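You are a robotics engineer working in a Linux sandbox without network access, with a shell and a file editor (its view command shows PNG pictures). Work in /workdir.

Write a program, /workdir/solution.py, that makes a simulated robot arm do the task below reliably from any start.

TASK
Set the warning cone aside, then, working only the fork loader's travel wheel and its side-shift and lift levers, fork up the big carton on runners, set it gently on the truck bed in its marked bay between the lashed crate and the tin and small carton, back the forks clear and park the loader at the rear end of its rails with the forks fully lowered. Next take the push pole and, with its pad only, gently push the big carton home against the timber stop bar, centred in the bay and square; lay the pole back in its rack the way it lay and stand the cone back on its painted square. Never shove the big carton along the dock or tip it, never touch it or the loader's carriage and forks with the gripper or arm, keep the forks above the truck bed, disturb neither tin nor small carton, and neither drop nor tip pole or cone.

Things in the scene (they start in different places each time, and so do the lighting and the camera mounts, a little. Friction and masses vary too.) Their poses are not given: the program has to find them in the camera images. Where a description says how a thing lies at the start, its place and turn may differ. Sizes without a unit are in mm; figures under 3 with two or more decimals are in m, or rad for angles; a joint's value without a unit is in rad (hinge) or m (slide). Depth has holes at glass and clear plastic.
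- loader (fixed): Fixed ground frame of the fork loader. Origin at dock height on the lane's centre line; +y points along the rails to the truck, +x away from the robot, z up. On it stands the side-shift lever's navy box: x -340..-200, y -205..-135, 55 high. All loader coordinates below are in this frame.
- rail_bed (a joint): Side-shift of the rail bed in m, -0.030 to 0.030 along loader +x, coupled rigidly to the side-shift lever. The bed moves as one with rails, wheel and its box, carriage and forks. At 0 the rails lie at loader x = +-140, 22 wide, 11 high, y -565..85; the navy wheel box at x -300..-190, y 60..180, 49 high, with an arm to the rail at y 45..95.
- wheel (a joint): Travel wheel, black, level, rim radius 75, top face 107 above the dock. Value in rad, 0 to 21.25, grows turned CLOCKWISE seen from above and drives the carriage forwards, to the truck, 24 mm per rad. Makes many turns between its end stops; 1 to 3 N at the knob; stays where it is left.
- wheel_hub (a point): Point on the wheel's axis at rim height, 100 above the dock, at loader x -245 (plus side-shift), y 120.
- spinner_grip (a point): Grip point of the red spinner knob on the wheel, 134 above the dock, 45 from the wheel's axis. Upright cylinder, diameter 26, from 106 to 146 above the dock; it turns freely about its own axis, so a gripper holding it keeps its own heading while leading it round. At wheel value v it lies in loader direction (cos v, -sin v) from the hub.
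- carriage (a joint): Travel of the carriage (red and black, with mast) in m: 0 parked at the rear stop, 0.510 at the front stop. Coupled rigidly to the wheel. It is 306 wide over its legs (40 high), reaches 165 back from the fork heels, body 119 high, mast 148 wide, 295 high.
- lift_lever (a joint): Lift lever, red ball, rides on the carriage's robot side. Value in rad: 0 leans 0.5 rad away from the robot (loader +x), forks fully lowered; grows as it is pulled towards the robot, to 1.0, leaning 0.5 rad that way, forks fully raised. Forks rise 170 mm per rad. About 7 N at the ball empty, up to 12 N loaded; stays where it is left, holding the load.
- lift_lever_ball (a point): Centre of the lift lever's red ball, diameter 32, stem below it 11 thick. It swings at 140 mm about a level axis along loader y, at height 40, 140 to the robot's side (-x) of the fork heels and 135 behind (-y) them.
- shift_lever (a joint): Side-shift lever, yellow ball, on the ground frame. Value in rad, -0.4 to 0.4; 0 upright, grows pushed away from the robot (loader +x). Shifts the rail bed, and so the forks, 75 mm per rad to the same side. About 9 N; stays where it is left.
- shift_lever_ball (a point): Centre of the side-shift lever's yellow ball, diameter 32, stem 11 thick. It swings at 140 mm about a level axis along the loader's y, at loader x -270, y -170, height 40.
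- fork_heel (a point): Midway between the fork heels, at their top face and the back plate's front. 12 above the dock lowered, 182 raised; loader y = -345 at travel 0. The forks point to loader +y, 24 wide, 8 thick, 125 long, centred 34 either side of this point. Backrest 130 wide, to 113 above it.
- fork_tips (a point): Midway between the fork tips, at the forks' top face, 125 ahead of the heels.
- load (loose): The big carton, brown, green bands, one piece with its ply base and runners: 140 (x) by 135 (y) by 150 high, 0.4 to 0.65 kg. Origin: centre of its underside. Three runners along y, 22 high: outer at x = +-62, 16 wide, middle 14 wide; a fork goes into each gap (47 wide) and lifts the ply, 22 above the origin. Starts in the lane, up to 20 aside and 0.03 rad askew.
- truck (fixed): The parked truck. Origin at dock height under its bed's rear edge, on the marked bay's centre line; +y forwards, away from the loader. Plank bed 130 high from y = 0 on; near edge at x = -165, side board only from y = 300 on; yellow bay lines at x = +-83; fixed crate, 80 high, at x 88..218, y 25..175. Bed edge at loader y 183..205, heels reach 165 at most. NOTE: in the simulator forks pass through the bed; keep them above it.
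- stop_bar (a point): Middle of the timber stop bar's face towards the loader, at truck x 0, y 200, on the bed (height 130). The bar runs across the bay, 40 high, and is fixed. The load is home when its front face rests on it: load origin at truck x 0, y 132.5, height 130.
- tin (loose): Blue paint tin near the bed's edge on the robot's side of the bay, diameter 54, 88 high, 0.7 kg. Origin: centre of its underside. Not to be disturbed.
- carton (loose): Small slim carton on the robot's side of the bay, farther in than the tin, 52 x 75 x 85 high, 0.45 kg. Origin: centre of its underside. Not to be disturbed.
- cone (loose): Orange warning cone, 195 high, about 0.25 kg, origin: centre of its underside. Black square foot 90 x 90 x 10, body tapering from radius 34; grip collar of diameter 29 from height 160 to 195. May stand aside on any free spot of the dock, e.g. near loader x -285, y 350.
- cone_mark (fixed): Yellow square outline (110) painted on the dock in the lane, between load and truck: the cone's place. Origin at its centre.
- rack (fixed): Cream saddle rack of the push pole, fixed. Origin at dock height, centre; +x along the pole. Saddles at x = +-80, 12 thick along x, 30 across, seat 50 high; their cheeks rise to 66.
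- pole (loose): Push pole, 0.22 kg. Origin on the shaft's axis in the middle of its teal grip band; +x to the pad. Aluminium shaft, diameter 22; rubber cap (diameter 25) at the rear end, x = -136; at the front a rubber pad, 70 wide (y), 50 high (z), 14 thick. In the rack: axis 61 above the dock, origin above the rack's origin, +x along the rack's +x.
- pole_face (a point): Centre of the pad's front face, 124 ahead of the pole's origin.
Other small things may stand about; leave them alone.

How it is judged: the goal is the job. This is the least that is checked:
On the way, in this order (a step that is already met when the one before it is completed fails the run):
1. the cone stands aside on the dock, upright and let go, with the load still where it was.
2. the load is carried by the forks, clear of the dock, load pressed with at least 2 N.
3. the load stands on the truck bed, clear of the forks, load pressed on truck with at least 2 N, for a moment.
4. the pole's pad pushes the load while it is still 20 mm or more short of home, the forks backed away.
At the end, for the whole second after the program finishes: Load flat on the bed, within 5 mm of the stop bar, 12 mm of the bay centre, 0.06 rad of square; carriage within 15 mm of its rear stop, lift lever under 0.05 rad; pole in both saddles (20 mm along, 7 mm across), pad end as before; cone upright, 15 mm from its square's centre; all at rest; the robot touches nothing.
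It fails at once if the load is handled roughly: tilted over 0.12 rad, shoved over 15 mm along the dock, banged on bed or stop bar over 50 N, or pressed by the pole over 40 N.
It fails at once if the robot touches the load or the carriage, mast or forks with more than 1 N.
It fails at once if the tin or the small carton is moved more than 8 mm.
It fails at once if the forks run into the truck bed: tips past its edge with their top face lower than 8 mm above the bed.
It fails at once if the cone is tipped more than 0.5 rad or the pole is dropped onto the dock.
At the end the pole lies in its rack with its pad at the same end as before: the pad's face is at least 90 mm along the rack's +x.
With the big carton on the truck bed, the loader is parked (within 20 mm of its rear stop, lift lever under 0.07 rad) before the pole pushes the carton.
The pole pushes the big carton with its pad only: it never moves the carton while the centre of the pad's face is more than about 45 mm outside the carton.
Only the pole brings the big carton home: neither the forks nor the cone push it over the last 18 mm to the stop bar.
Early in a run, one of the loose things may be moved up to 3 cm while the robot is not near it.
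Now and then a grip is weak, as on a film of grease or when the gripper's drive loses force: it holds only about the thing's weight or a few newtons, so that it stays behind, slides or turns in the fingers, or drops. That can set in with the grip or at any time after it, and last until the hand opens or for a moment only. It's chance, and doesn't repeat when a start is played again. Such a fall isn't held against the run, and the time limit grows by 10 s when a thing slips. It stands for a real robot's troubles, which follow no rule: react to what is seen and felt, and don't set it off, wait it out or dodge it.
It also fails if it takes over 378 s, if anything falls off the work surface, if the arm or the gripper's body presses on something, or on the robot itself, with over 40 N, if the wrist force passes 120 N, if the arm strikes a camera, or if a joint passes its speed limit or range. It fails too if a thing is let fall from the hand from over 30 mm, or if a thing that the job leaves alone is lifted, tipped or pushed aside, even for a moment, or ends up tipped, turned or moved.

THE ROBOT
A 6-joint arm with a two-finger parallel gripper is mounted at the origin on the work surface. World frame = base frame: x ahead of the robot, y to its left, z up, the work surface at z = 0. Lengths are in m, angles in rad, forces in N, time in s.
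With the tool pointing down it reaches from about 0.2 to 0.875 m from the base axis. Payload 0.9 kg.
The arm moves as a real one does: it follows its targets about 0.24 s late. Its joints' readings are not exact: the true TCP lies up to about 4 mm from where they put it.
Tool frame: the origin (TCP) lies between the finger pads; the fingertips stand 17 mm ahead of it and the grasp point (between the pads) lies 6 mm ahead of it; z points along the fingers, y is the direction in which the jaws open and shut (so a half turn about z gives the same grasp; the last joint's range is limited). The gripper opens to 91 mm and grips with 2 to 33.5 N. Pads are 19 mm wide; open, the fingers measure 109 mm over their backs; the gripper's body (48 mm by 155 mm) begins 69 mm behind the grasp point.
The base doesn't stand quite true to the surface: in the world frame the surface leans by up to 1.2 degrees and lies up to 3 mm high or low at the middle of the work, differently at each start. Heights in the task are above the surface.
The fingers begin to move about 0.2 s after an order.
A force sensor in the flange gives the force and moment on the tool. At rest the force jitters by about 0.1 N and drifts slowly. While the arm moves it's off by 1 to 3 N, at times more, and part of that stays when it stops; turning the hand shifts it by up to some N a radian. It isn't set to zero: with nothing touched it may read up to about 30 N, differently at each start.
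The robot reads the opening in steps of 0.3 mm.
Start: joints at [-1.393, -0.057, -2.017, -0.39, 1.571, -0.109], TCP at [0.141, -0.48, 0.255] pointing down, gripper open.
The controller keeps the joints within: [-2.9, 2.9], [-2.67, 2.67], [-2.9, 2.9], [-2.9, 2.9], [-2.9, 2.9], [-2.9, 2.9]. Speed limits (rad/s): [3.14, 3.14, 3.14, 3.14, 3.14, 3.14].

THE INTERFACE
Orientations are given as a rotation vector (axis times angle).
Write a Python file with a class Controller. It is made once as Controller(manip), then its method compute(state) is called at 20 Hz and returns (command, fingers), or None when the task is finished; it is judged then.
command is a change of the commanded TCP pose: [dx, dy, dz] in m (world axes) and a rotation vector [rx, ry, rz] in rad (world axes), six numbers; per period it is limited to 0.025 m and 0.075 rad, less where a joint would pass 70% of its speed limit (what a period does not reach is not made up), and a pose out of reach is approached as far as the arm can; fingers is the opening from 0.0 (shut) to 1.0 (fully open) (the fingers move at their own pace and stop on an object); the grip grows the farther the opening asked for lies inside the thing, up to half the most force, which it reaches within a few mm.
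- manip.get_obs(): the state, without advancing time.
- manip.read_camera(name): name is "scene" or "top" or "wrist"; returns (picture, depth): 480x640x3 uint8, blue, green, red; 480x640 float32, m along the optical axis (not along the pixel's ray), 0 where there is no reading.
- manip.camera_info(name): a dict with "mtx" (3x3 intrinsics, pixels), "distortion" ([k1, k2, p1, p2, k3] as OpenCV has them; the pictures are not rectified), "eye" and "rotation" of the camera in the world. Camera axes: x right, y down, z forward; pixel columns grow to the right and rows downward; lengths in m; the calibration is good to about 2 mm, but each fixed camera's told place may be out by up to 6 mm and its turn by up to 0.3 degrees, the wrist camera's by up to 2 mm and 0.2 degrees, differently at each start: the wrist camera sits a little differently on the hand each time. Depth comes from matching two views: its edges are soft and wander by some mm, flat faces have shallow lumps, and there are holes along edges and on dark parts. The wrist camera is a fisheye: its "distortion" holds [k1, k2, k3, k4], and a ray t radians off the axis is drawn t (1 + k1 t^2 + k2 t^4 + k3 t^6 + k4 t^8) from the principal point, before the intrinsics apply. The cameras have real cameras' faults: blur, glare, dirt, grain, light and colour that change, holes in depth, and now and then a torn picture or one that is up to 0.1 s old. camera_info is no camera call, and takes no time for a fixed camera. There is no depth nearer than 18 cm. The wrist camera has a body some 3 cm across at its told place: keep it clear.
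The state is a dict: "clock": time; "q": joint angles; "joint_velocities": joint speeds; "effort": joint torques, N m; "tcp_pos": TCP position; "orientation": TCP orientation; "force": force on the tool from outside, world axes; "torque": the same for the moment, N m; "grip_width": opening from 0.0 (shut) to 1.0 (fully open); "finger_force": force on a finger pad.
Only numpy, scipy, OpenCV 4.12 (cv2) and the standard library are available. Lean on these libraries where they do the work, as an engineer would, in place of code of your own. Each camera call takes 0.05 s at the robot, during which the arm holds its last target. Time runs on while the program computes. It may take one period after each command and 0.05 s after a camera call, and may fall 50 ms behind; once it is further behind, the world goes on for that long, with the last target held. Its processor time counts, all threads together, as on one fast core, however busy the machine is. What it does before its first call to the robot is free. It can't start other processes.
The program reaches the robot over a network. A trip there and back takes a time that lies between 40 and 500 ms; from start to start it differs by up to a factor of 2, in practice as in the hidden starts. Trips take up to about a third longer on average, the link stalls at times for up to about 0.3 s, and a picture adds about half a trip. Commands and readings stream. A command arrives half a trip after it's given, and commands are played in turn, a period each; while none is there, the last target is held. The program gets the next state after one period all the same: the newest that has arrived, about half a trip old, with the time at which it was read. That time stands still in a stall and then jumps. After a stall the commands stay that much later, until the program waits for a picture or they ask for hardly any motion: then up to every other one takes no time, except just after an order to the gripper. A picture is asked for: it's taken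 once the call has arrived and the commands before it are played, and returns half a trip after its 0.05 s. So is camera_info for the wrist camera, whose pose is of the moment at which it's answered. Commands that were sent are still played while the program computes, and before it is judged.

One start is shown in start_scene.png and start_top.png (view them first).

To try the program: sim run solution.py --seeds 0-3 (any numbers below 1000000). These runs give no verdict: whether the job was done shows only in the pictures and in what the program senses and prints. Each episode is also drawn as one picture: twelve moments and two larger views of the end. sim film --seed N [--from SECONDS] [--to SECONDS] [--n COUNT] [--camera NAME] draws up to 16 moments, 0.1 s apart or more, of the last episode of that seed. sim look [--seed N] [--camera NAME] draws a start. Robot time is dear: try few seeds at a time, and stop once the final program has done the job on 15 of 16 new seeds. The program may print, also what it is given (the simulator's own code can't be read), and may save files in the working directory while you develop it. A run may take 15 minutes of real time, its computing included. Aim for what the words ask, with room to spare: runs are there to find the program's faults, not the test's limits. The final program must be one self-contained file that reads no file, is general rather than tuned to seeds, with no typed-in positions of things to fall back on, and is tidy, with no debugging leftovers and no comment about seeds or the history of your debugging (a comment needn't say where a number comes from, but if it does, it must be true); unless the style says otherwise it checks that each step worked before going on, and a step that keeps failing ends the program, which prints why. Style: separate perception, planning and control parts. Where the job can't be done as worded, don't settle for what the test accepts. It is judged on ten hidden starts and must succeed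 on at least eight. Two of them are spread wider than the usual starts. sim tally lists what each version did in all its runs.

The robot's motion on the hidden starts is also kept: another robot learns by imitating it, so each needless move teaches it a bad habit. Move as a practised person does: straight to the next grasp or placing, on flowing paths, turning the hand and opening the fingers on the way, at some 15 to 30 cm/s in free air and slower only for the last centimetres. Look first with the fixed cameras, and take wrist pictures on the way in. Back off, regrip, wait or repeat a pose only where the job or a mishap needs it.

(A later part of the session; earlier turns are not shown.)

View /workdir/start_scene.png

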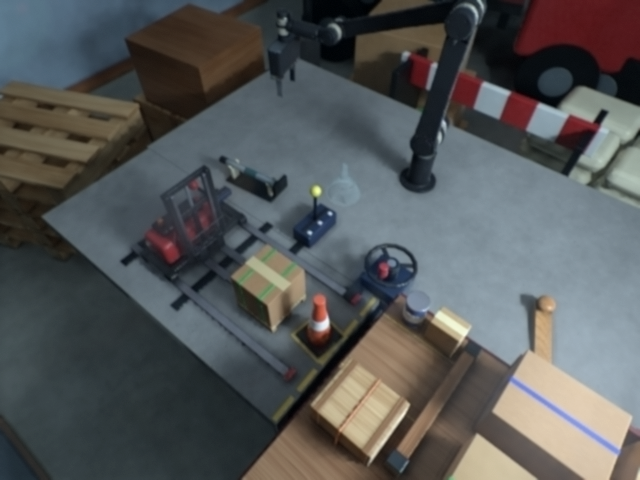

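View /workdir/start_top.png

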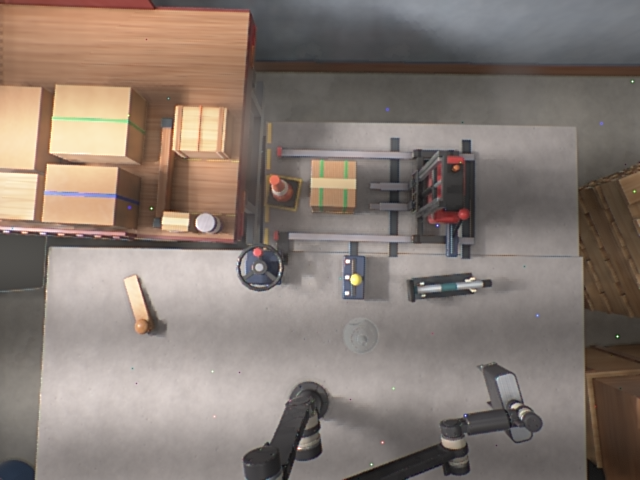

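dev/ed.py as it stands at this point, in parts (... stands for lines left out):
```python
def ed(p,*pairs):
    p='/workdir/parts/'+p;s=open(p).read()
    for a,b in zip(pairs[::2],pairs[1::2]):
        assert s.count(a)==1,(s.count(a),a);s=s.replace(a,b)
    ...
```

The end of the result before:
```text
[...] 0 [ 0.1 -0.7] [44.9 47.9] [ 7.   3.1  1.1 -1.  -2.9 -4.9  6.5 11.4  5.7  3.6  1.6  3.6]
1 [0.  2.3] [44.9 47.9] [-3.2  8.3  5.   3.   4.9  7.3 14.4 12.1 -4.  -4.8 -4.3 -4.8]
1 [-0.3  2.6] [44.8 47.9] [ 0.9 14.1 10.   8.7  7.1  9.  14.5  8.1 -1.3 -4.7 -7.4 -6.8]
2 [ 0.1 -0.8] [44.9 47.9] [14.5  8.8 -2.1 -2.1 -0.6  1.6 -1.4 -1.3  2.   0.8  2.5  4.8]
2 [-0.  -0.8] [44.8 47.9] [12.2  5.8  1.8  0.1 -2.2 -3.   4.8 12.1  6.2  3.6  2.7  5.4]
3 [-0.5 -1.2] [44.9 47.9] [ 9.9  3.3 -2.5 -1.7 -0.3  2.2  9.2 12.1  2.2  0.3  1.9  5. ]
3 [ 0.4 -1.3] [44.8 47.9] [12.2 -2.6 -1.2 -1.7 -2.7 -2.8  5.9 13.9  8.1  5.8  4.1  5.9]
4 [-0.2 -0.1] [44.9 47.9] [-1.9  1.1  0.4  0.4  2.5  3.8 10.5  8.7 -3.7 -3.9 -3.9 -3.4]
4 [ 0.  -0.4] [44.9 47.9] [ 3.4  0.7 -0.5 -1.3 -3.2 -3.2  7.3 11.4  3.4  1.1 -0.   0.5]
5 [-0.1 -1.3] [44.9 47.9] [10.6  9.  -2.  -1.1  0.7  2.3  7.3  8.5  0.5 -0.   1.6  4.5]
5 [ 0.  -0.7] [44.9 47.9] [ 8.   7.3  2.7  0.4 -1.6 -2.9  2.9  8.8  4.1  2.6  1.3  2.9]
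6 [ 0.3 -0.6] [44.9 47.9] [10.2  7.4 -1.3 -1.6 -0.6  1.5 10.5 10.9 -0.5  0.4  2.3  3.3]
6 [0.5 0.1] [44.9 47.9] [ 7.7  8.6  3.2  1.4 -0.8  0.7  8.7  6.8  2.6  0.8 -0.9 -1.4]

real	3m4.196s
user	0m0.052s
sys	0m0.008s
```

```bash
cd /workdir; python3 dev/pl.py 2 5 18; cp pics/p.png pics/a.png; python3 dev/pl.py 1 102 118
```

View /workdir/pics/a.png

View /workdir/pics/p.png

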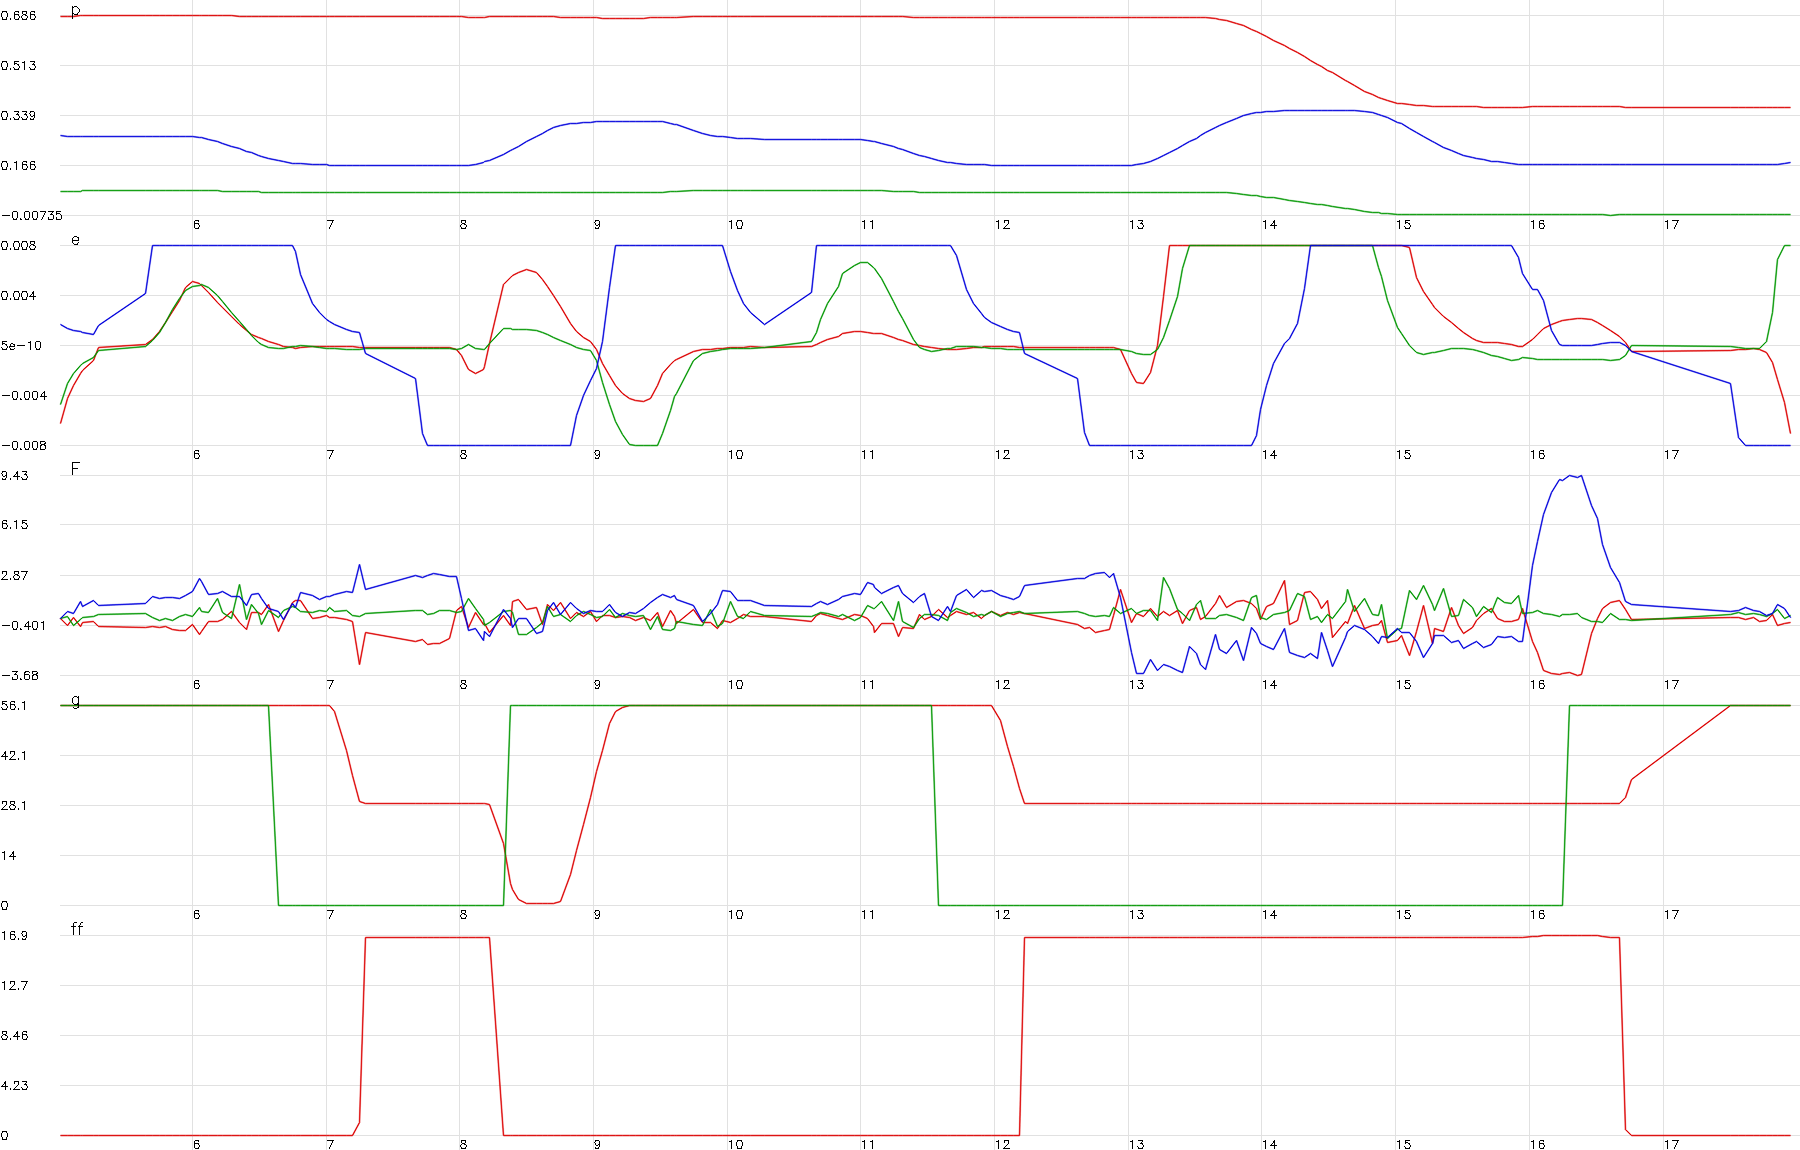

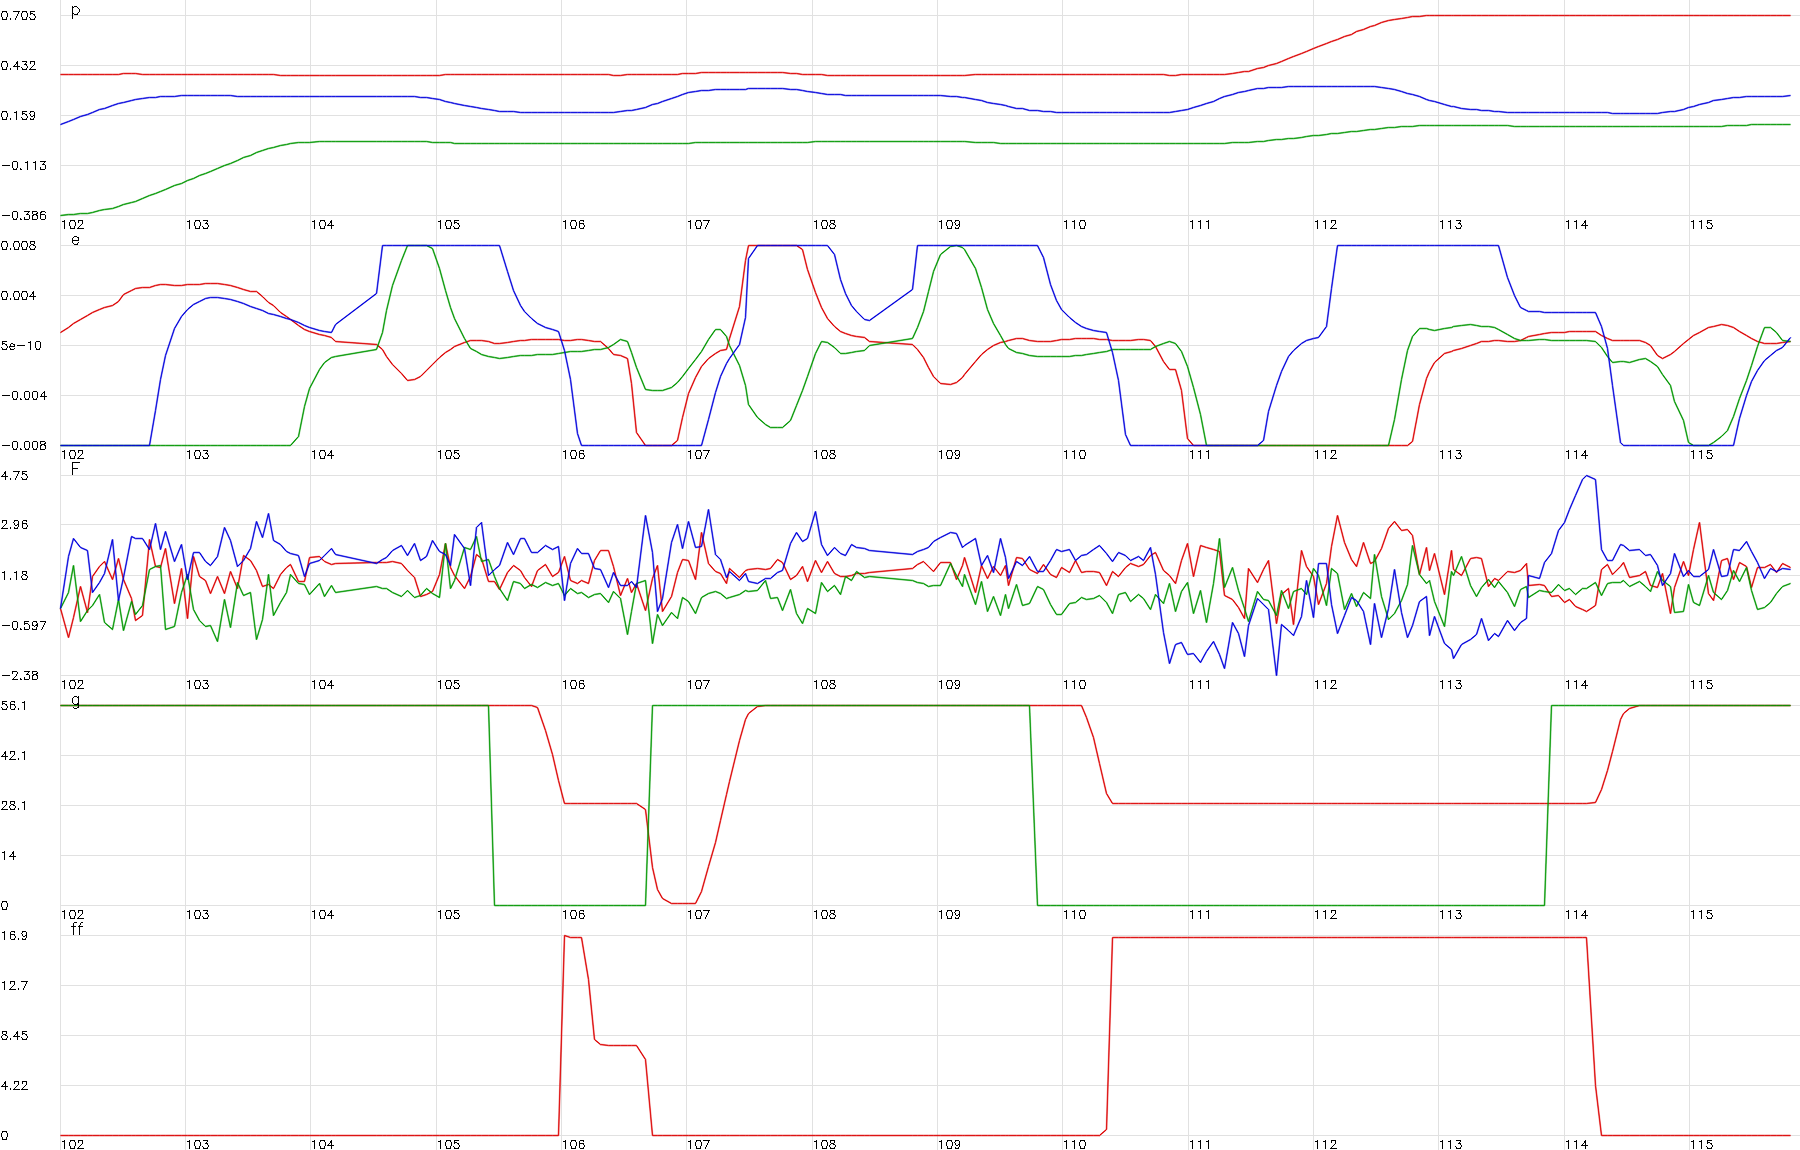

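```bash
cd /workdir/dev; python3 - <<'E'
from ed import ed
import re
def cut(p,a,b,new):
    p='/workdir/parts/'+p;s=open(p).read();i=s.index(a);j=s.index(b,i) if b else len(s);open(p,'w').write(s[:i]+new+s[j:])
ed('1_head.py',"RACK_PLATE, RACK_PLATE_TOP, SADDLE_X = np.array([0.200, 0.068]), 0.005, 0.080","SADDLE_X = 0.080")
ed('2_perc.py',"RACK_EDGES = rectangle(0, RACK_PLATE, RACK_PLATE_TOP)\n","",
'''    def level(self):
        """Put the dock under the camera at height 0; return the height it had."""''','''    def level(self, centre):
        """Put the dock around centre at height 0; return the height it had."""''',
"below = np.linalg.norm(points[:, :2] - self.eye[:2], axis=1) < 0.25","around = np.linalg.norm(points[:, :2] - centre[:2], axis=1) < 0.3","points[below &","points[around &")
cut('2_perc.py','def find_post','def find_loader','''def find_post(view, guess, radius, top, width, name):
    """Centre of the top of an upright cylinder within radius of guess."""
    points = view.near(guess, radius + width / 2, top - 0.006, top + 0.008)
    if len(points) >= 15:
        middle = np.median(points, 0)
        points = points[(np.abs(points[:, 2] - middle[2]) < 0.004)
                        & (np.linalg.norm(points - middle, axis=1) < width)]
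    if len(points) >= 15:
        centre, size = cv2.minEnclosingCircle(np.ascontiguousarray(points[:, :2]))
        if abs(2 * size - width) < 0.008:
            return at_height(centre, middle[2])
    raise NotSeen(f"the {name} is not seen")


''')
cut('2_perc.py','def find_cone','def find_free','''def find_cone(view):
    """Centre of the standing cone's top: a small patch at its height over an orange body."""
    orange = (view.lab[..., 1] > 136) & (view.lab[..., 2] > 134)
    body = view.points[orange & (view.height > 0.02) & (view.height < 0.10)]
    best, most = None, 30
    for points in view.patches(CONE_TOP - 0.008, CONE_TOP + 0.03):
        top = np.median(points, 0)
        support = (np.linalg.norm(body[:, :2] - top[:2], axis=1) < 0.045).sum()
        if np.ptp(points[:, :2], axis=0).max() < 0.048 and support > most:
            best, most = top, support
    if best is None:
        raise NotSeen("the cone is not seen standing")
    return best.astype(float)


def fit_cone(view, guess):
    """The same, exactly, from close by."""
    top = find_cone(view)
    if np.linalg.norm(top[:2] - guess) > 0.07:
        raise NotSeen("the cone is not under the hand")
    return find_post(view, top, 0.01, top[2], COLLAR_WIDTH, "cone's collar")


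''')
cut('2_perc.py','def fit_pole',None,'''def fit_pole(view, guess):
    """Exact frames of the pole and of the rack it lies in, from close by."""
    points = guess.local(view.near(guess.xy, 0.2, POLE_AXIS + 0.006, POLE_AXIS + 0.017))
    points = points[(np.abs(points[:, 1]) < 0.03) & (points[:, 0] < 0.06), :2]
    if len(points) < 300 or np.ptp(np.percentile(points[:, 0], [2, 98])) < 0.1:
        raise NotSeen("the pole is not seen in its rack")
    dx, dy, x, y = cv2.fitLine(points.astype(np.float32), cv2.DIST_HUBER, 0.01, 0.001, 0.001).ravel()
    along = np.percentile(points[:, 0], 0.5) - POLE_REAR
    rough = guess.moved(along, y + (along - x) * dy / dx, np.arctan(dy / dx))
    pole = fit_edges(view, rough, POLE_EDGES, reach=0.004, turn=0.03)
    points = pole.local(view.near(pole.outer([-SADDLE_X, 0]), 0.05, 0.05, 0.07))
    cheeks = points[np.abs(np.abs(points[:, 1]) - 0.021) < 0.004, 0]
    return pole, pole.moved(np.median(cheeks) + SADDLE_X if len(cheeks) > 15 else 0.0, 0)


def find_fallen_pole(view, heading):
    """Frame, axis height and pitch of the pole wherever it lies, pointing about to heading."""
    teal = (view.lab[..., 1] < np.median(view.lab[np.abs(view.height) < 0.005][:, 1]) - 7) \\
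        & (view.lab[..., 2] < 134) & (view.lab[..., 0] < 170)
    bands = [points for points in view.patches(0.012, 0.17, teal, least=15)
             if 0.025 < np.linalg.norm(np.ptp(points[:, :2], axis=0)) < 0.085]
    if not bands:
        raise NotSeen("the pole is not seen")
    band = np.median(max(bands, key=len), 0).astype(float)
    # The shaft is the line through the band that runs on the surface with lower ground beside it.
    yaws, pitches = np.mgrid[heading - 1.5:heading + 1.5:0.02, -0.7:0.7:0.02].reshape(2, -1)
    ahead = np.c_[np.cos(yaws) * np.cos(pitches), np.sin(yaws) * np.cos(pitches), np.sin(pitches)]
    aside = np.c_[-np.sin(yaws), np.cos(yaws), np.zeros(len(yaws))][:, None] * 0.018
    crest = band + ahead[:, None] * np.linspace(-0.125, 0.085, 12)[:, None]
    surface = spatial.cKDTree(view.near(band, 0.16, 0.015, 0.27))
    on, left, right = (1 - np.minimum(surface.query(probes, distance_upper_bound=0.008)[0] / 0.008, 1)
                       for probes in (crest, crest + aside, crest - aside))
    scores = (on - (left + right) / 2).mean(1)
    if scores.max() < 0.25:
        raise NotSeen("the pole is not seen clearly")
    good = scores > 0.93 * scores.max()
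    yaw, pitch = np.median(yaws[good]), np.median(pitches[good])
    return Frame(band[:2], yaw).moved(0.009 * np.sin(pitch), 0), band[2] - 0.009 * np.cos(pitch), pitch


''')
ed('1_head.py',"ndimage, optimize","ndimage, optimize, spatial")
ed('3_plan.py',"0.0072 ","0.0088 ","HEEL_GAP = 0.006","HEEL_GAP = 0.005","BED_HEIGHT + 0.042","BED_HEIGHT + 0.045\nPOLE_CARRY = 0.255",
'''def hand_pose(point, height, yaw):
    return np.array([point[0], point[1], height, 0.0, 0.0, yaw])''','''def hand_pose(point, height, yaw, pitch=0.0, tilt=0.0):
    """Pitch turns the hand about its jaws' direction, tilt leans it along that direction."""
    return np.r_[point[:2], height, Rotation.from_euler("xyz", [pitch, tilt, yaw]).as_rotvec()]''')
cut('3_plan.py','def plan_swing','def plan_transit','''@dataclass
class Swing:
    """How the hand leads a lever. The ball turns with the lever, so the hand leans along by
    a part of that turn and lets the ball roll down the pushing pad by another part."""
    pivot: Frame
    floor: float
    start: float
    goal: float

    def pose(self, lean):
        tilt = 0.35 * (lean - self.start)
        rolled = 0.55 * BALL_RADIUS * (abs(lean - self.start) - 0.4 * abs(self.goal - self.start))
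        point = self.pivot.outer(lever_offset(lean) + lever_offset(tilt) * rolled / LEVER_ARM)
        return hand_pose(point, point[2] + PIVOT_HEIGHT + self.floor, self.pivot.yaw, tilt=tilt)

    def plan(self, start, goal, rate):
        """A path and, for each pose, the direction in which the lever resists."""
        leans = np.r_[start, sweep(start, goal, rate, 1.5)]
        tangents = np.c_[np.outer(np.cos(leans), self.pivot.axes[0]), -np.sin(leans)]
        return [self.pose(lean) for lean in leans], np.sign(start - goal) * tangents

    def lean_held(self, grasp_point, fingers):
        """The lean at which the ball lies midway between the pads; fingers is their direction."""
        tilt = -np.arcsin(fingers[:2] @ self.pivot.axes[0])
        x, _, z = self.pivot.local(grasp_point) - (PIVOT_HEIGHT + self.floor) * UP
        return tilt + np.arcsin((x * np.cos(tilt) - z * np.sin(tilt)) / LEVER_ARM)


''')
cut('3_plan.py','def plan_carry','def aside_spots','''def plan_carry(pose, goal, height, rounding, corners=()):
    """Vias up to height, across by way of the corners and gently down."""
    if np.linalg.norm(goal[:2] - pose[:2]) < 0.04:
        height, rounding, corners = max(pose[2], goal[2] + 0.03), 0.01, ()
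    return [Via(raised(pose, height), rounding=rounding),
            *(Via(np.r_[corner, height, goal[3:]], rounding=0.03) for corner in corners),
            Via(raised(goal, height), rounding=rounding),
            Via(raised(goal, goal[2] + 0.012)), Via(goal, TOUCH_SPEED)]


def plan_cone_carry(pose, goal, lane, load=None):
    """Vias that take the cone low round the wheel and the load, or over them if there is no room."""
    ends = lane.local([pose[:2], goal[:2]])[:, 0]
    corners = [(-0.13, -0.02)]
    if load is not None:
        x, y = lane.local(load.outer((LOAD_SIZE / 2 + 0.07) * [-1, 1]))
        corners = [(x, y), (x - 0.05, min(y, -0.015))]
    corners = [lane.outer(corner) for corner in corners if ends.min() < corner[0] < ends.max()]
    vias = plan_carry(pose, goal, goal[2] + 0.066, 0.03, corners)
    route = plan_path(pose, vias)[:, :2]
    clear = np.linalg.norm(route - lane.outer(HUB), axis=1).min() > 0.114
    if load is not None:
        clear = clear and (np.abs(load.local(route)) - LOAD_SIZE / 2).max(1).min() > 0.06
    return vias if clear else plan_carry(pose, goal, goal[2] + LOAD_HEIGHT + 0.035, 0.03)


def plan_push(pose, truck, load, floor):
    """Vias that bring the pole behind the load, seen at load in the truck's frame, and push it
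    home. They end a little past home, which the springy arm turns into a few newtons."""
    def pad_at(x, y):
        grip = truck.outer([x, y - LOAD_SIZE[1] / 2 - POLE_FACE])
        return hand_pose(grip, PUSH_HEIGHT + floor, truck.yaw)

    x, y = load
    behind = pad_at(x, min(y - 0.04, 0.02))
    return [Via(raised(pose, POLE_CARRY), rounding=0.07), Via(raised(behind, POLE_CARRY), rounding=0.06),
            Via(behind, rounding=0.02), Via(pad_at(x, y - 0.012), NEAR_SPEED), Via(pad_at(x, y), 0.03),
            Via(pad_at(0, max(y, HOME_Y - 0.004)), 0.05), Via(pad_at(0, HOME_Y + 0.009), 0.015)]


def plan_pole_return(pose, truck, goal):
    """Vias back to the rack, first out of the bay if the pad is in it."""
    inside = truck.local(pose[:2])[1] + POLE_FACE + 0.03
    if inside < -0.03:
        return plan_carry(pose, goal, POLE_CARRY, 0.06)
    out = np.r_[pose[:2] - truck.axes[1] * max(inside, 0.04), pose[2] + 0.015, pose[3:]]
    return [Via(out, rounding=0.04)] + plan_carry(out, goal, POLE_CARRY, 0.06)


''')
ed('4_ctl.py','''    def relax(self):
        while self.brace.any():
            yield from self.work([self.pose], [np.zeros(3)])

''','',
'''    @property
    def at(self):
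        rotation, point = self.tcp
        return point + rotation.apply(GRASP_AHEAD * UP)
''','''    @property
    def fingers(self):
        return self.tcp[0].apply(UP)

    @property
    def at(self):
        """The grasp point."""
        return self.tcp[1] + GRASP_AHEAD * self.fingers
''',"self.floor = view.level()","self.floor = view.level(tcp)",
'''        return View(self.lenses[name], picture, depth, *place)
''','''        view = View(self.lenses[name], picture, depth, *place)
        if name == "scene":
            view.level(self.arm.at)
        return view
''')
cut('4_ctl.py','    def grip(','    def firm','''    def close(self, width):
        """Start closing the fingers on a thing of that width."""
        self.opening, self.held_width = 0.0, width
        yield

    def gripped(self):
        """Wait for the fingers to close; True if the thing is then held firmly."""
        return (yield from self.hold(2.0, self.firm))

    def let_go(self, opening):
        """Stop leaning on the thing and start opening the fingers."""
        while self.brace.any():
            yield from self.work([self.pose], [np.zeros(3)])
        self.opening = opening
        yield

    def opened(self):
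        """Wait until the fingers are off what they held."""
        if self.held_width and not (yield from self.hold(3.0, lambda: self.width > self.held_width + 0.003)):
            raise JobError("the fingers do not open")
        self.held_width = None

''')
cut('4_ctl.py','    def look(',None,'''    def look(self, measure, *names):
        """What measure makes of a fresh view. If it fails, the named cameras try again in turn."""
        *first, last = names * 3
        for name in first:
            try:
                return measure(self.view(name))
            except NotSeen:
                continue
        return measure(self.view(last))


''')
E
cd ..; cat > parts/5_job.py <<'E'
# ======================================================================================
# The job
# ======================================================================================

TRIES = 5
HANDLE_OPENING, POLE_OPENING = 0.056, 0.040
JAM_FORCE, PUSH_FORCE, SEATED_FORCE = 40.0, 13.0, 12.0


class Job:
    """The steps of the task. Things are kept where the top camera sees them; the wrist
    camera gives the offset from there to where the arm finds them."""

    def __init__(self, arm, cameras):
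        self.arm, self.cameras, self.look = arm, cameras, cameras.look
        self.offset, self.lane_floor = np.zeros(2), 0.0
        self.lane = self.truck = self.load = self.cone = self.spot = self.mark = self.rack = None
        self.shift = self.wheel = self.lift = 0.0

    @property
    def heel(self):
        return HEEL_Y + self.wheel * TRAVEL_PER_RAD

    def run(self):
        yield from self.survey()
        yield from self.set_cone_aside()
        yield from self.fork_up_load()
        yield from self.drive_load_over_bay()
        yield from self.set_down_and_back_off()
        yield from self.park_loader()
        yield from self.push_load_home()
        yield from self.return_cone()

    # ---- looking ----

    def survey(self):
        def measure(view):
            self.lane, self.shift = find_loader(view)
            self.truck = find_truck(view, self.lane)
            self.load = find_lid(view, LOAD_SIZE, LOAD_HEIGHT, self.lane.yaw, "big carton")
            self.cone, self.rack = find_cone(view)[:2], find_pole(view)
            self.spot = find_free_spot(view, aside_spots(self.lane.moved(-self.shift, 0), self.cone), 0.07)
            parked_ball = self.lane.outer(LIFT_PIVOT + [0, HEEL_Y] + lever_offset(LIFT_LEAN)[:2])
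            if len(view.near(parked_ball, BALL_RADIUS, 0.15, 0.19)) < 15:
                raise NotSeen("the loader is not seen parked with its forks down")

        # The readings match the robot's target only once it has had a first command.
        yield from self.arm.follow([self.arm.pose + [0, 0, 0.0002, 0, 0, 0]])
        self.arm.dock_turn, self.arm.dock_origin = self.look(find_dock, "top")
        self.look(measure, "top")
        yield from self.arm.settle()
        self.arm.adopt_pose()

    def see_load(self, underside):
        self.load = self.look(lambda view: find_load(view, self.load, underside), "top")

    def see_cone(self):
        self.cone = self.look(find_cone, "top", "scene")[:2]

    # ---- reaching ----

    def hover(self, point, yaw, opening=HANDLE_OPENING, height=HOVER, past=0.008):
        """Bring the hand over a point, far enough past it for the wrist camera to see it."""
        arm = self.arm
        yield from arm.opened()
        above = Frame(point + self.offset, yaw).outer([0, past])
        goal = hand_pose(above, height + self.cameras.floor, yaw)
        path = plan_path(arm.pose, plan_transit(arm.pose, goal, self.lane, self.heel))
        yield from arm.follow(path[:len(path) // 2])
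        arm.opening = opening
        yield from arm.follow(path[len(path) // 2:])
        yield from arm.settle(rate=0.02)

    def take(self, goal, width):
        """Go down to a pose and start closing the fingers."""
        yield from self.arm.move([Via(raised(goal, goal[2] + 0.05), rounding=0.025), Via(goal, NEAR_SPEED)])
        yield from self.arm.hold(0.15)
        yield from self.arm.close(width)

    def put_down(self, vias):
        """Carry the held thing along the vias until it is seated; False if it is lost on the way."""
        arm = self.arm
        path = plan_path(arm.pose, vias)
        descent = np.flatnonzero(path[:, 2] >= min(path[-1, 2] + 0.04, path[:, 2].max()))[-1]
        if (yield from arm.follow(path[:descent], arm.empty)):
            return False
        carrying = arm.force[2]

        def stopped():
            return arm.empty() or arm.force[2] - carrying > SEATED_FORCE

        if (yield from arm.follow(path[descent:], stopped)) or (yield from arm.settle(stopped)):
            if arm.empty():
                return False
            yield from arm.move([Via(raised(arm.pose, arm.at[2]))])
        return True

    # ---- the cone ----

    def sight_cone(self):
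        """Bring the hand over the cone; return the wrist view and the cone's top in it."""
        for _ in range(TRIES):
            yield from self.hover(self.cone, self.lane.yaw, past=0.02)
            try:
                view, top = self.look(lambda view: (view, fit_cone(view, self.cone + self.offset)), "wrist")
            except NotSeen:
                self.see_cone()
                continue
            self.cone = top[:2] - self.offset
            return view, top
        raise JobError("the wrist camera does not find the cone")

    def take_cone(self, top):
        height = top[2] - CONE_TOP + CONE_GRIP + self.cameras.floor
        yield from self.take(hand_pose(top, height, self.lane.yaw), COLLAR_WIDTH)

    def carry_cone(self, place, load=None):
        """Stand the cone that is being gripped on place; True if it got there."""
        arm = self.arm
        goal = hand_pose(place + self.offset, CONE_GRIP + self.lane_floor - 0.001, self.lane.yaw)
        vias = plan_cone_carry(arm.pose, goal, self.lane.offset(self.offset), load and load.offset(self.offset))
        arrived = (yield from arm.gripped()) and (yield from self.put_down(vias))
        yield from arm.let_go(HANDLE_OPENING)
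        if arrived:
            self.cone = place
        else:
            print("The cone slipped.")
            self.cone = arm.at[:2] - self.offset
        return arrived

    def relate_cameras(self, wrist_view):
        """Take the offset from the load, which both cameras see, and note the cone's square."""
        cone = Frame(self.cone + self.offset, self.lane.yaw)
        self.see_load(0.0)
        self.offset = find_load(wrist_view, self.load, 0.0).xy - self.load.xy
        self.lane_floor = self.cameras.floor
        self.mark = find_mark(wrist_view, cone).offset(-self.offset)
        print("offset", self.offset * 1000, self.lane_floor, "cone", self.lane.local(cone.xy - self.offset) * 1000, "mark", self.lane.local(self.mark.xy) * 1000)  #D

    def set_cone_aside(self):
        for _ in range(TRIES):
            view, top = yield from self.sight_cone()
            yield from self.take_cone(top)
            try:
                if self.mark is None:
                    self.relate_cameras(view)
            except NotSeen as error:
                print(f"Looking again: {error}.")
                yield from self.arm.let_go(HANDLE_OPENING)
                continue
            if (yield from self.carry_cone(self.spot, self.load)):
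                return
        raise JobError("the cone could not be set aside")

    def return_cone(self):
        for _ in range(TRIES + 1):
            _, top = yield from self.sight_cone()
            print("cone off", (self.cone - self.mark.xy) * 1000, top[2])  #D
            if np.linalg.norm(self.cone - self.mark.xy) < 0.009:
                return
            yield from self.take_cone(top)
            yield from self.carry_cone(self.mark.xy)
        raise JobError("the cone could not be stood on its square")

    # ---- the loader's controls ----

    def turn_wheel(self, goal, ready=None):
        """Crank the wheel to goal. False, with the wheel unturned, if ready(view, hub) objects."""
        arm, yaw = self.arm, self.lane.yaw

        def measure(view):
            hub = Frame(find_hub(view, self.lane.outer(HUB) + self.offset), yaw)
            return view, hub, find_post(view, hub.xy, CRANK + 0.005, KNOB_TOP, KNOB_WIDTH, "wheel's knob")

        def count_turns(knob):
            self.wheel += wrap(-bearing(hub.local(knob)) - self.wheel)

        def trouble():
            if not arm.firm():
                return True
            count_turns(arm.at)
            return np.linalg.norm(arm.force - free) > JAM_FORCE

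        for _ in range(TRIES):
            x, y = crank_offset(self.wheel)
            yield from self.hover(self.lane.outer(HUB + [x, max(y, -0.01)]), yaw)
            view, hub, knob = self.look(measure, "wrist")
            count_turns(knob)
            free = arm.force
            yield from self.take(hand_pose(knob, KNOB_GRIP + self.cameras.floor, yaw), KNOB_WIDTH)
            wanted = ready is None or ready(view, hub)
            held = yield from arm.gripped()
            if wanted and held:
                path = plan_cranking(arm.pose, hub, self.wheel, goal)
                held = not ((yield from arm.follow(path, trouble)) or (yield from arm.settle(trouble)))
            yield from arm.let_go(HANDLE_OPENING)
            print("wheel", self.wheel, goal)  #D
            if not wanted or (held and abs(self.wheel - goal) < 0.2):
                return wanted
            print("The wheel's knob slipped or stuck.")
        raise JobError("the travel wheel could not be turned to its goal")

    def swing_lever(self, pivot_in_lane, lean, goal, friction, tolerance, rate=LEVER_RATE, by_rails=False):
        """Lead a lever from lean to goal and return the lean it is left at. Its pivot is
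        placed from the ball and the given lean or, by_rails, from the rails beneath it."""
        arm, lane = self.arm, self.lane.offset(self.offset)
        pivot = None

        def measure(view):
            ball = find_ball(view, lane.outer(pivot_in_lane + lever_offset(lean)[:2]), 0.025)
            if pivot is not None:
                return ball, pivot
            x, y, _ = lane.local(ball) - lever_offset(lean)
            if by_rails:
                reckoned, x = x, pivot_in_lane[0] + find_rail_offset(view, lane, y - 0.2, y - 0.07)
                if abs(x - reckoned) > 0.008:
                    raise NotSeen("the lift lever does not stand as it was left")
            return ball, lane.moved(x, y)

        def trouble():
            nonlocal lean
            if not arm.empty():
                lean = swing.lean_held(arm.at, arm.fingers)
            return not arm.firm() or np.linalg.norm(arm.force - free) > JAM_FORCE

        for attempt in range(TRIES):
            yield from self.hover(self.lane.outer(pivot_in_lane + lever_offset(lean)[:2]), lane.yaw)
            ball, pivot = self.look(measure, "wrist")
            was = lean  #D
            lean, free = np.arcsin(pivot.local(ball)[0] / LEVER_ARM), arm.force
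            if attempt and abs(goal - lean) < tolerance:
                return lean
            swing = Swing(pivot, self.cameras.floor, lean, goal)
            yield from self.take(swing.pose(lean), 2 * BALL_RADIUS)
            held, aim = (yield from arm.gripped()), lean
            for _ in range(3 if held else 0):
                path, against = swing.plan(aim, aim + goal - lean, rate)
                aim += goal - lean
                held = not (yield from arm.work(path, friction * against, trouble))
                yield from arm.settle()
                held = not trouble() and held
                print("lever %.3f/%.3f -> %.3f err %.3f" % (was, swing.start, goal, lean - goal), (arm.force - free) @ against[-1], arm.force - free)  #D
                if not held or (goal - lean) * np.sign(goal - swing.start) < tolerance:
                    break
            yield from arm.let_go(HANDLE_OPENING)
            if held and abs(goal - lean) < 1.5 * tolerance:
                return lean
            print("A lever slipped or missed its goal.")
        raise JobError("a lever could not be led to its goal")

    def side_shift(self, change):
        """Shift the forks as far as the lever allows; False if that would be next to nothing."""
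        lean = self.shift / SHIFT_PER_RAD
        goal = np.clip(lean + change / SHIFT_PER_RAD, -SHIFT_END, SHIFT_END)
        if abs(goal - lean) * SHIFT_PER_RAD < 0.0025:
            return False
        lean = yield from self.swing_lever(SHIFT_PIVOT - [self.shift, 0], lean, goal, 11.0, 0.022)
        self.move_lane(lean * SHIFT_PER_RAD - self.shift)
        return True

    def move_lane(self, change):
        self.lane, self.shift = self.lane.moved(change, 0), self.shift + change

    def set_lift(self, goal, **how):
        lean = yield from self.swing_lever(LIFT_PIVOT + [0, self.heel], LIFT_LEAN - self.lift,
                                           LIFT_LEAN - goal, **how)
        self.lift = LIFT_LEAN - lean

    # ---- loading ----

    def load_in_lane(self):
        """Look how far aside of the forks and how far along the lane the load stands."""
        lane, self.load = self.look(lambda view: (find_lane(view, self.lane),
                                                  find_load(view, self.load, 0.0)), "top")
        print("lane corr", self.lane.local(lane.xy) * 1000, "load", lane.local(self.load.xy) * 1000, self.load.yaw - lane.yaw)  #D
        self.move_lane(self.lane.local(self.load.xy)[0] - lane.local(self.load.xy)[0])
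        return self.lane.local(self.load.xy)

    def fork_up_load(self):
        def load_unmoved(*_):
            self.see_load(0.0)
            return np.linalg.norm(self.lane.local(self.load.xy) - [aside, ahead]) < 0.003

        for _ in range(TRIES + 1):
            aside, ahead = self.load_in_lane()
            if (yield from self.side_shift(aside)):
                continue
            if abs(aside) > 0.0075:
                break
            gap = HEEL_GAP + abs(self.load.yaw - self.lane.yaw) * LOAD_SIZE[0] / 2
            travel = ahead - LOAD_SIZE[1] / 2 - gap - HEEL_Y
            if (yield from self.turn_wheel(travel / TRAVEL_PER_RAD, load_unmoved)):
                yield from self.set_lift(CARRY_LIFT, friction=13.5, tolerance=0.03)
                return
        raise JobError("the forks could not be lined up with the big carton")

    def drive_load_over_bay(self):
        front = WHEEL_END - 0.05
        travel = (front - self.wheel) * TRAVEL_PER_RAD
        for _ in range(TRIES):
            self.see_load(FORK_LOW + self.lift * LIFT_PER_RAD - RUNNER_HEIGHT)
            change = shift_to_bay(self.lane, self.truck, self.load, travel)
            print("carried", self.lane.local(self.load.xy) * 1000, "to bay", change * 1000)  #D
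            if abs(change) < 0.004 or not (yield from self.side_shift(change)):
                break
        if abs(change) > 0.014:
            raise JobError("the big carton could not be lined up with its bay")
        yield from self.turn_wheel(front)
        self.load = self.load.offset(self.lane.axes[1] * travel)

    def set_down_and_back_off(self):
        def forks_free(view, hub):
            pivot = hub.moved(*(LIFT_PIVOT + [0, self.heel] - HUB))
            try:
                ball = find_ball(view, pivot.outer(lever_offset(LIFT_LEAN - self.lift)), 0.02)
            except NotSeen:
                return True  # the hand felt the lever reach its goal
            self.lift = LIFT_LEAN - np.arcsin(pivot.local(ball)[0] / LEVER_ARM)
            print("fork top", 12 + 170 * self.lift, "wheel", self.wheel)  #D
            return self.lift < CLEAR_LIFT + 0.028

        for _ in range(TRIES):
            yield from self.set_lift(CLEAR_LIFT, friction=8.0, tolerance=0.014, rate=0.15, by_rails=True)
            if (yield from self.turn_wheel(0.0, forks_free)):
                return
        raise JobError("the forks could not be lowered clear of the big carton")

    def park_loader(self):
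        yield from self.set_lift(0.0, friction=9.0, tolerance=0.02)
        ball = self.lane.local(self.arm.at[:2] - self.offset)
        print("parked at", (ball[1] - LIFT_PIVOT[1] - HEEL_Y) * 1000)  #D
        if ball[1] - LIFT_PIVOT[1] - HEEL_Y > 0.010:
            yield from self.turn_wheel(0.0)

    # ---- the pole ----

    def load_is_home(self):
        self.see_load(BED_HEIGHT)
        x, y = self.truck.local(self.load.xy)
        print("on truck", np.array([x, y]) * 1000, self.load.yaw - self.truck.yaw)  #D
        if y < HOME_Y - 0.0035:
            return False
        if abs(x) > 0.013 or abs(self.load.yaw - self.truck.yaw) > 0.06:
            raise JobError("the big carton is at the stop bar, but not centred and square")
        return True

    def sight_fallen_pole(self):
        """Bring the hand over the pole that lies outside its rack; return the pose that grips it."""
        def measure(view):
            return find_fallen_pole(view, heading)

        heading = self.rack.yaw
        pole, height, _ = self.look(measure, "top", "scene")
        heading = pole.yaw
        x, y = self.lane.local(pole.xy)
        if x > -0.25 and y < HEEL_Y + 0.05:
            raise JobError("the pole lies too near the carriage to be picked up")
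        yield from self.hover(pole.xy, heading - np.pi / 2, POLE_OPENING, max(HOVER, height + 0.1), 0.02)
        pole, height, pitch = self.look(measure, "wrist")
        print("fallen", self.lane.local(pole.xy) * 1000, pole.yaw, height, pitch)  #D
        return hand_pose(pole.xy, max(height, 0.016) + self.cameras.floor, pole.yaw - np.pi / 2, pitch)

    def push(self, free):
        """Push the load with the held pole until it is home, resists or the grip weakens."""
        arm, truck = self.arm, self.truck.offset(self.offset)

        def stopped():
            return not arm.firm() or np.linalg.norm((arm.force - free)[:2]) > PUSH_FORCE

        yield from arm.move(plan_push(arm.pose, truck, self.truck.local(self.load.xy), self.lane_floor), stopped)
        yield from arm.settle(stopped)
        print("push", truck.local(arm.at) * 1000, arm.force - free)  #D

    def push_load_home(self):
        arm = self.arm
        home, seat = self.load_is_home(), None
        for _ in range(TRIES + 1):
            yield from self.hover(self.rack.xy, self.rack.yaw - np.pi / 2, POLE_OPENING, 0.16)
            try:
                pole, rack = self.look(lambda view: fit_pole(view, self.rack.offset(self.offset)), "wrist")
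            except NotSeen:
                if seat is None:
                    raise
                grasp = yield from self.sight_fallen_pole()
            else:
                height = POLE_AXIS + self.cameras.floor
                if seat is None:
                    self.rack = rack.offset(-self.offset)
                    seat = hand_pose(rack.xy, height - 0.001, rack.yaw - np.pi / 2)
                along, across = np.abs(self.rack.local(pole.xy - self.offset))
                print("pole", self.rack.local(pole.xy - self.offset) * 1000, pole.yaw - self.rack.yaw)  #D
                if home and along < 0.012 and across < 0.007:
                    return
                grasp = hand_pose(pole.xy, height, pole.yaw - np.pi / 2)
            free = arm.force
            yield from self.take(grasp, POLE_WIDTH)
            held = yield from arm.gripped()
            if held and not home:
                yield from self.push(free)
            if not (held and (yield from self.put_down(plan_pole_return(arm.pose, self.truck, seat)))):
                print("The pole slipped.")
            yield from arm.let_go(POLE_OPENING)
            if np.linalg.norm(arm.pose[:2] - seat[:2]) < 0.1:
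                home = self.load_is_home()
        raise JobError("the big carton could not be pushed home and the pole laid back")


class Controller:
    def __init__(self, manip):
        self.arm = Arm()
        self.steps = Job(self.arm, Cameras(manip, self.arm)).run()

    def compute(self, state):
        self.arm.state = state
        try:
            next(self.steps)
        except StopIteration:
            print("The job is done.")
            return None
        except JobError as error:
            print(f"Stopped: {error}.")
            return None
        return self.arm.command()
E
cd dev; python3 - <<'E'
from ed import ed
ed('4_ctl.py','''    def set_dock(self, turn, origin):
        """Take the dock frame and, the arm being at rest, its pose as the commanded one."""
        self.dock_turn, self.dock_origin = turn, origin
''','''    def adopt_pose(self):
        """Take the pose of the arm at rest as the commanded one."""
''')
# after a loss the load is looked at again from the rack, where the arm does not hide it
ed('5_job.py','''                grasp = yield from self.sight_fallen_pole()''','''                home = self.load_is_home()
                grasp = yield from self.sight_fallen_pole()''')
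E
cd ..; sed -i 's|cat parts/\*.py > solution.py; cat solution.py dev/wrap.py|cat parts/*.py \| grep -v "#D$" > solution.py; cat parts/*.py dev/wrap.py|' dev/go.sh
cat > dev/t6.py <<'E'
from rp import *
import time
for s in range(7):
    r=Run(s);lane=None
    for i,p in enumerate(r.pics):
        v=r.view(i)
        if i==1:
            lane,sh=find_loader(v);c=find_cone(v);ld=find_load(v,lane.moved(0,-.1),0);pl=find_pole(v)
            sp=find_free_spot(v,aside_spots(lane.moved(-sh,0),c[:2]),.07)
            print(s,'carry z',[round(x.pose[2],3) for x in plan_cone_carry(hand_pose(c,.174,0),hand_pose(sp,.174,0),lane,ld)][:2],plan_cone_carry(hand_pose(sp,.174,0),hand_pose(c,.174,0),r.J['lane'])[0].pose[2])
        if i==1 or (p[0]=='wrist' and abs(r.arm.at[2]-.16)<.02 and r.arm.at[1]<-.2):
            ref=pl if i==1 else fit_pole(v,pl.offset(r.J['offset']))[0]
            try: t=time.time();f,h,pt=find_fallen_pole(v,1.57);print('   ',p[0],ref.local(f.xy)*1e3,'%.3f %.4f %.2f t%.2f'%(f.yaw-ref.yaw,h,pt,time.time()-t))
            except NotSeen as e: print(p[0],e)
E
python3 dev/t6.py
```

```text
0 carry z [np.float64(0.24), np.float64(0.24)] 0.24
    top [1.7 0.6] 0.011 0.0612 0.00 t0.09
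    wrist [-2.  -6.3] -0.052 0.0617 -0.02 t0.10
1 carry z [np.float64(0.24), np.float64(0.24)] 0.24
    top [-2.4 -4.1] 0.000 0.0613 0.00 t0.08
wrist the pole is not seen
2 carry z [np.float64(0.24), np.float64(0.24)] 0.24
    top [2.1 1. ] 0.008 0.0608 -0.02 t0.10
    wrist [ 0.3 -1.8] -0.017 0.0626 -0.01 t0.15
3 carry z [np.float64(0.24), np.float64(0.24)] 0.24
    top [ 0.5 -0.8] 0.009 0.0607 0.00 t0.08
    wrist [-1.8  1. ] 0.017 0.0623 0.00 t0.11
4 carry z [np.float64(0.24), np.float64(0.24)] 0.24
    top [-1.7 -1.6] -0.009 0.0600 -0.02 t0.09
    wrist [-0.5  0.1] -0.010 0.0621 -0.02 t0.11
5 carry z [np.float64(0.24), np.float64(0.24)] 0.24
    top [-0.4 -1.5] 0.013 0.0592 -0.01 t0.08
    wrist [-2.6  0.4] 0.007 0.0621 -0.02 t0.14
6 carry z [np.float64(0.24), np.float64(0.24)] 0.24
    top [-0.6  0.3] 0.020 0.0588 0.00 t0.09
    wrist [-0.8  1.2] 0.027 0.0626 -0.01 t0.12
```

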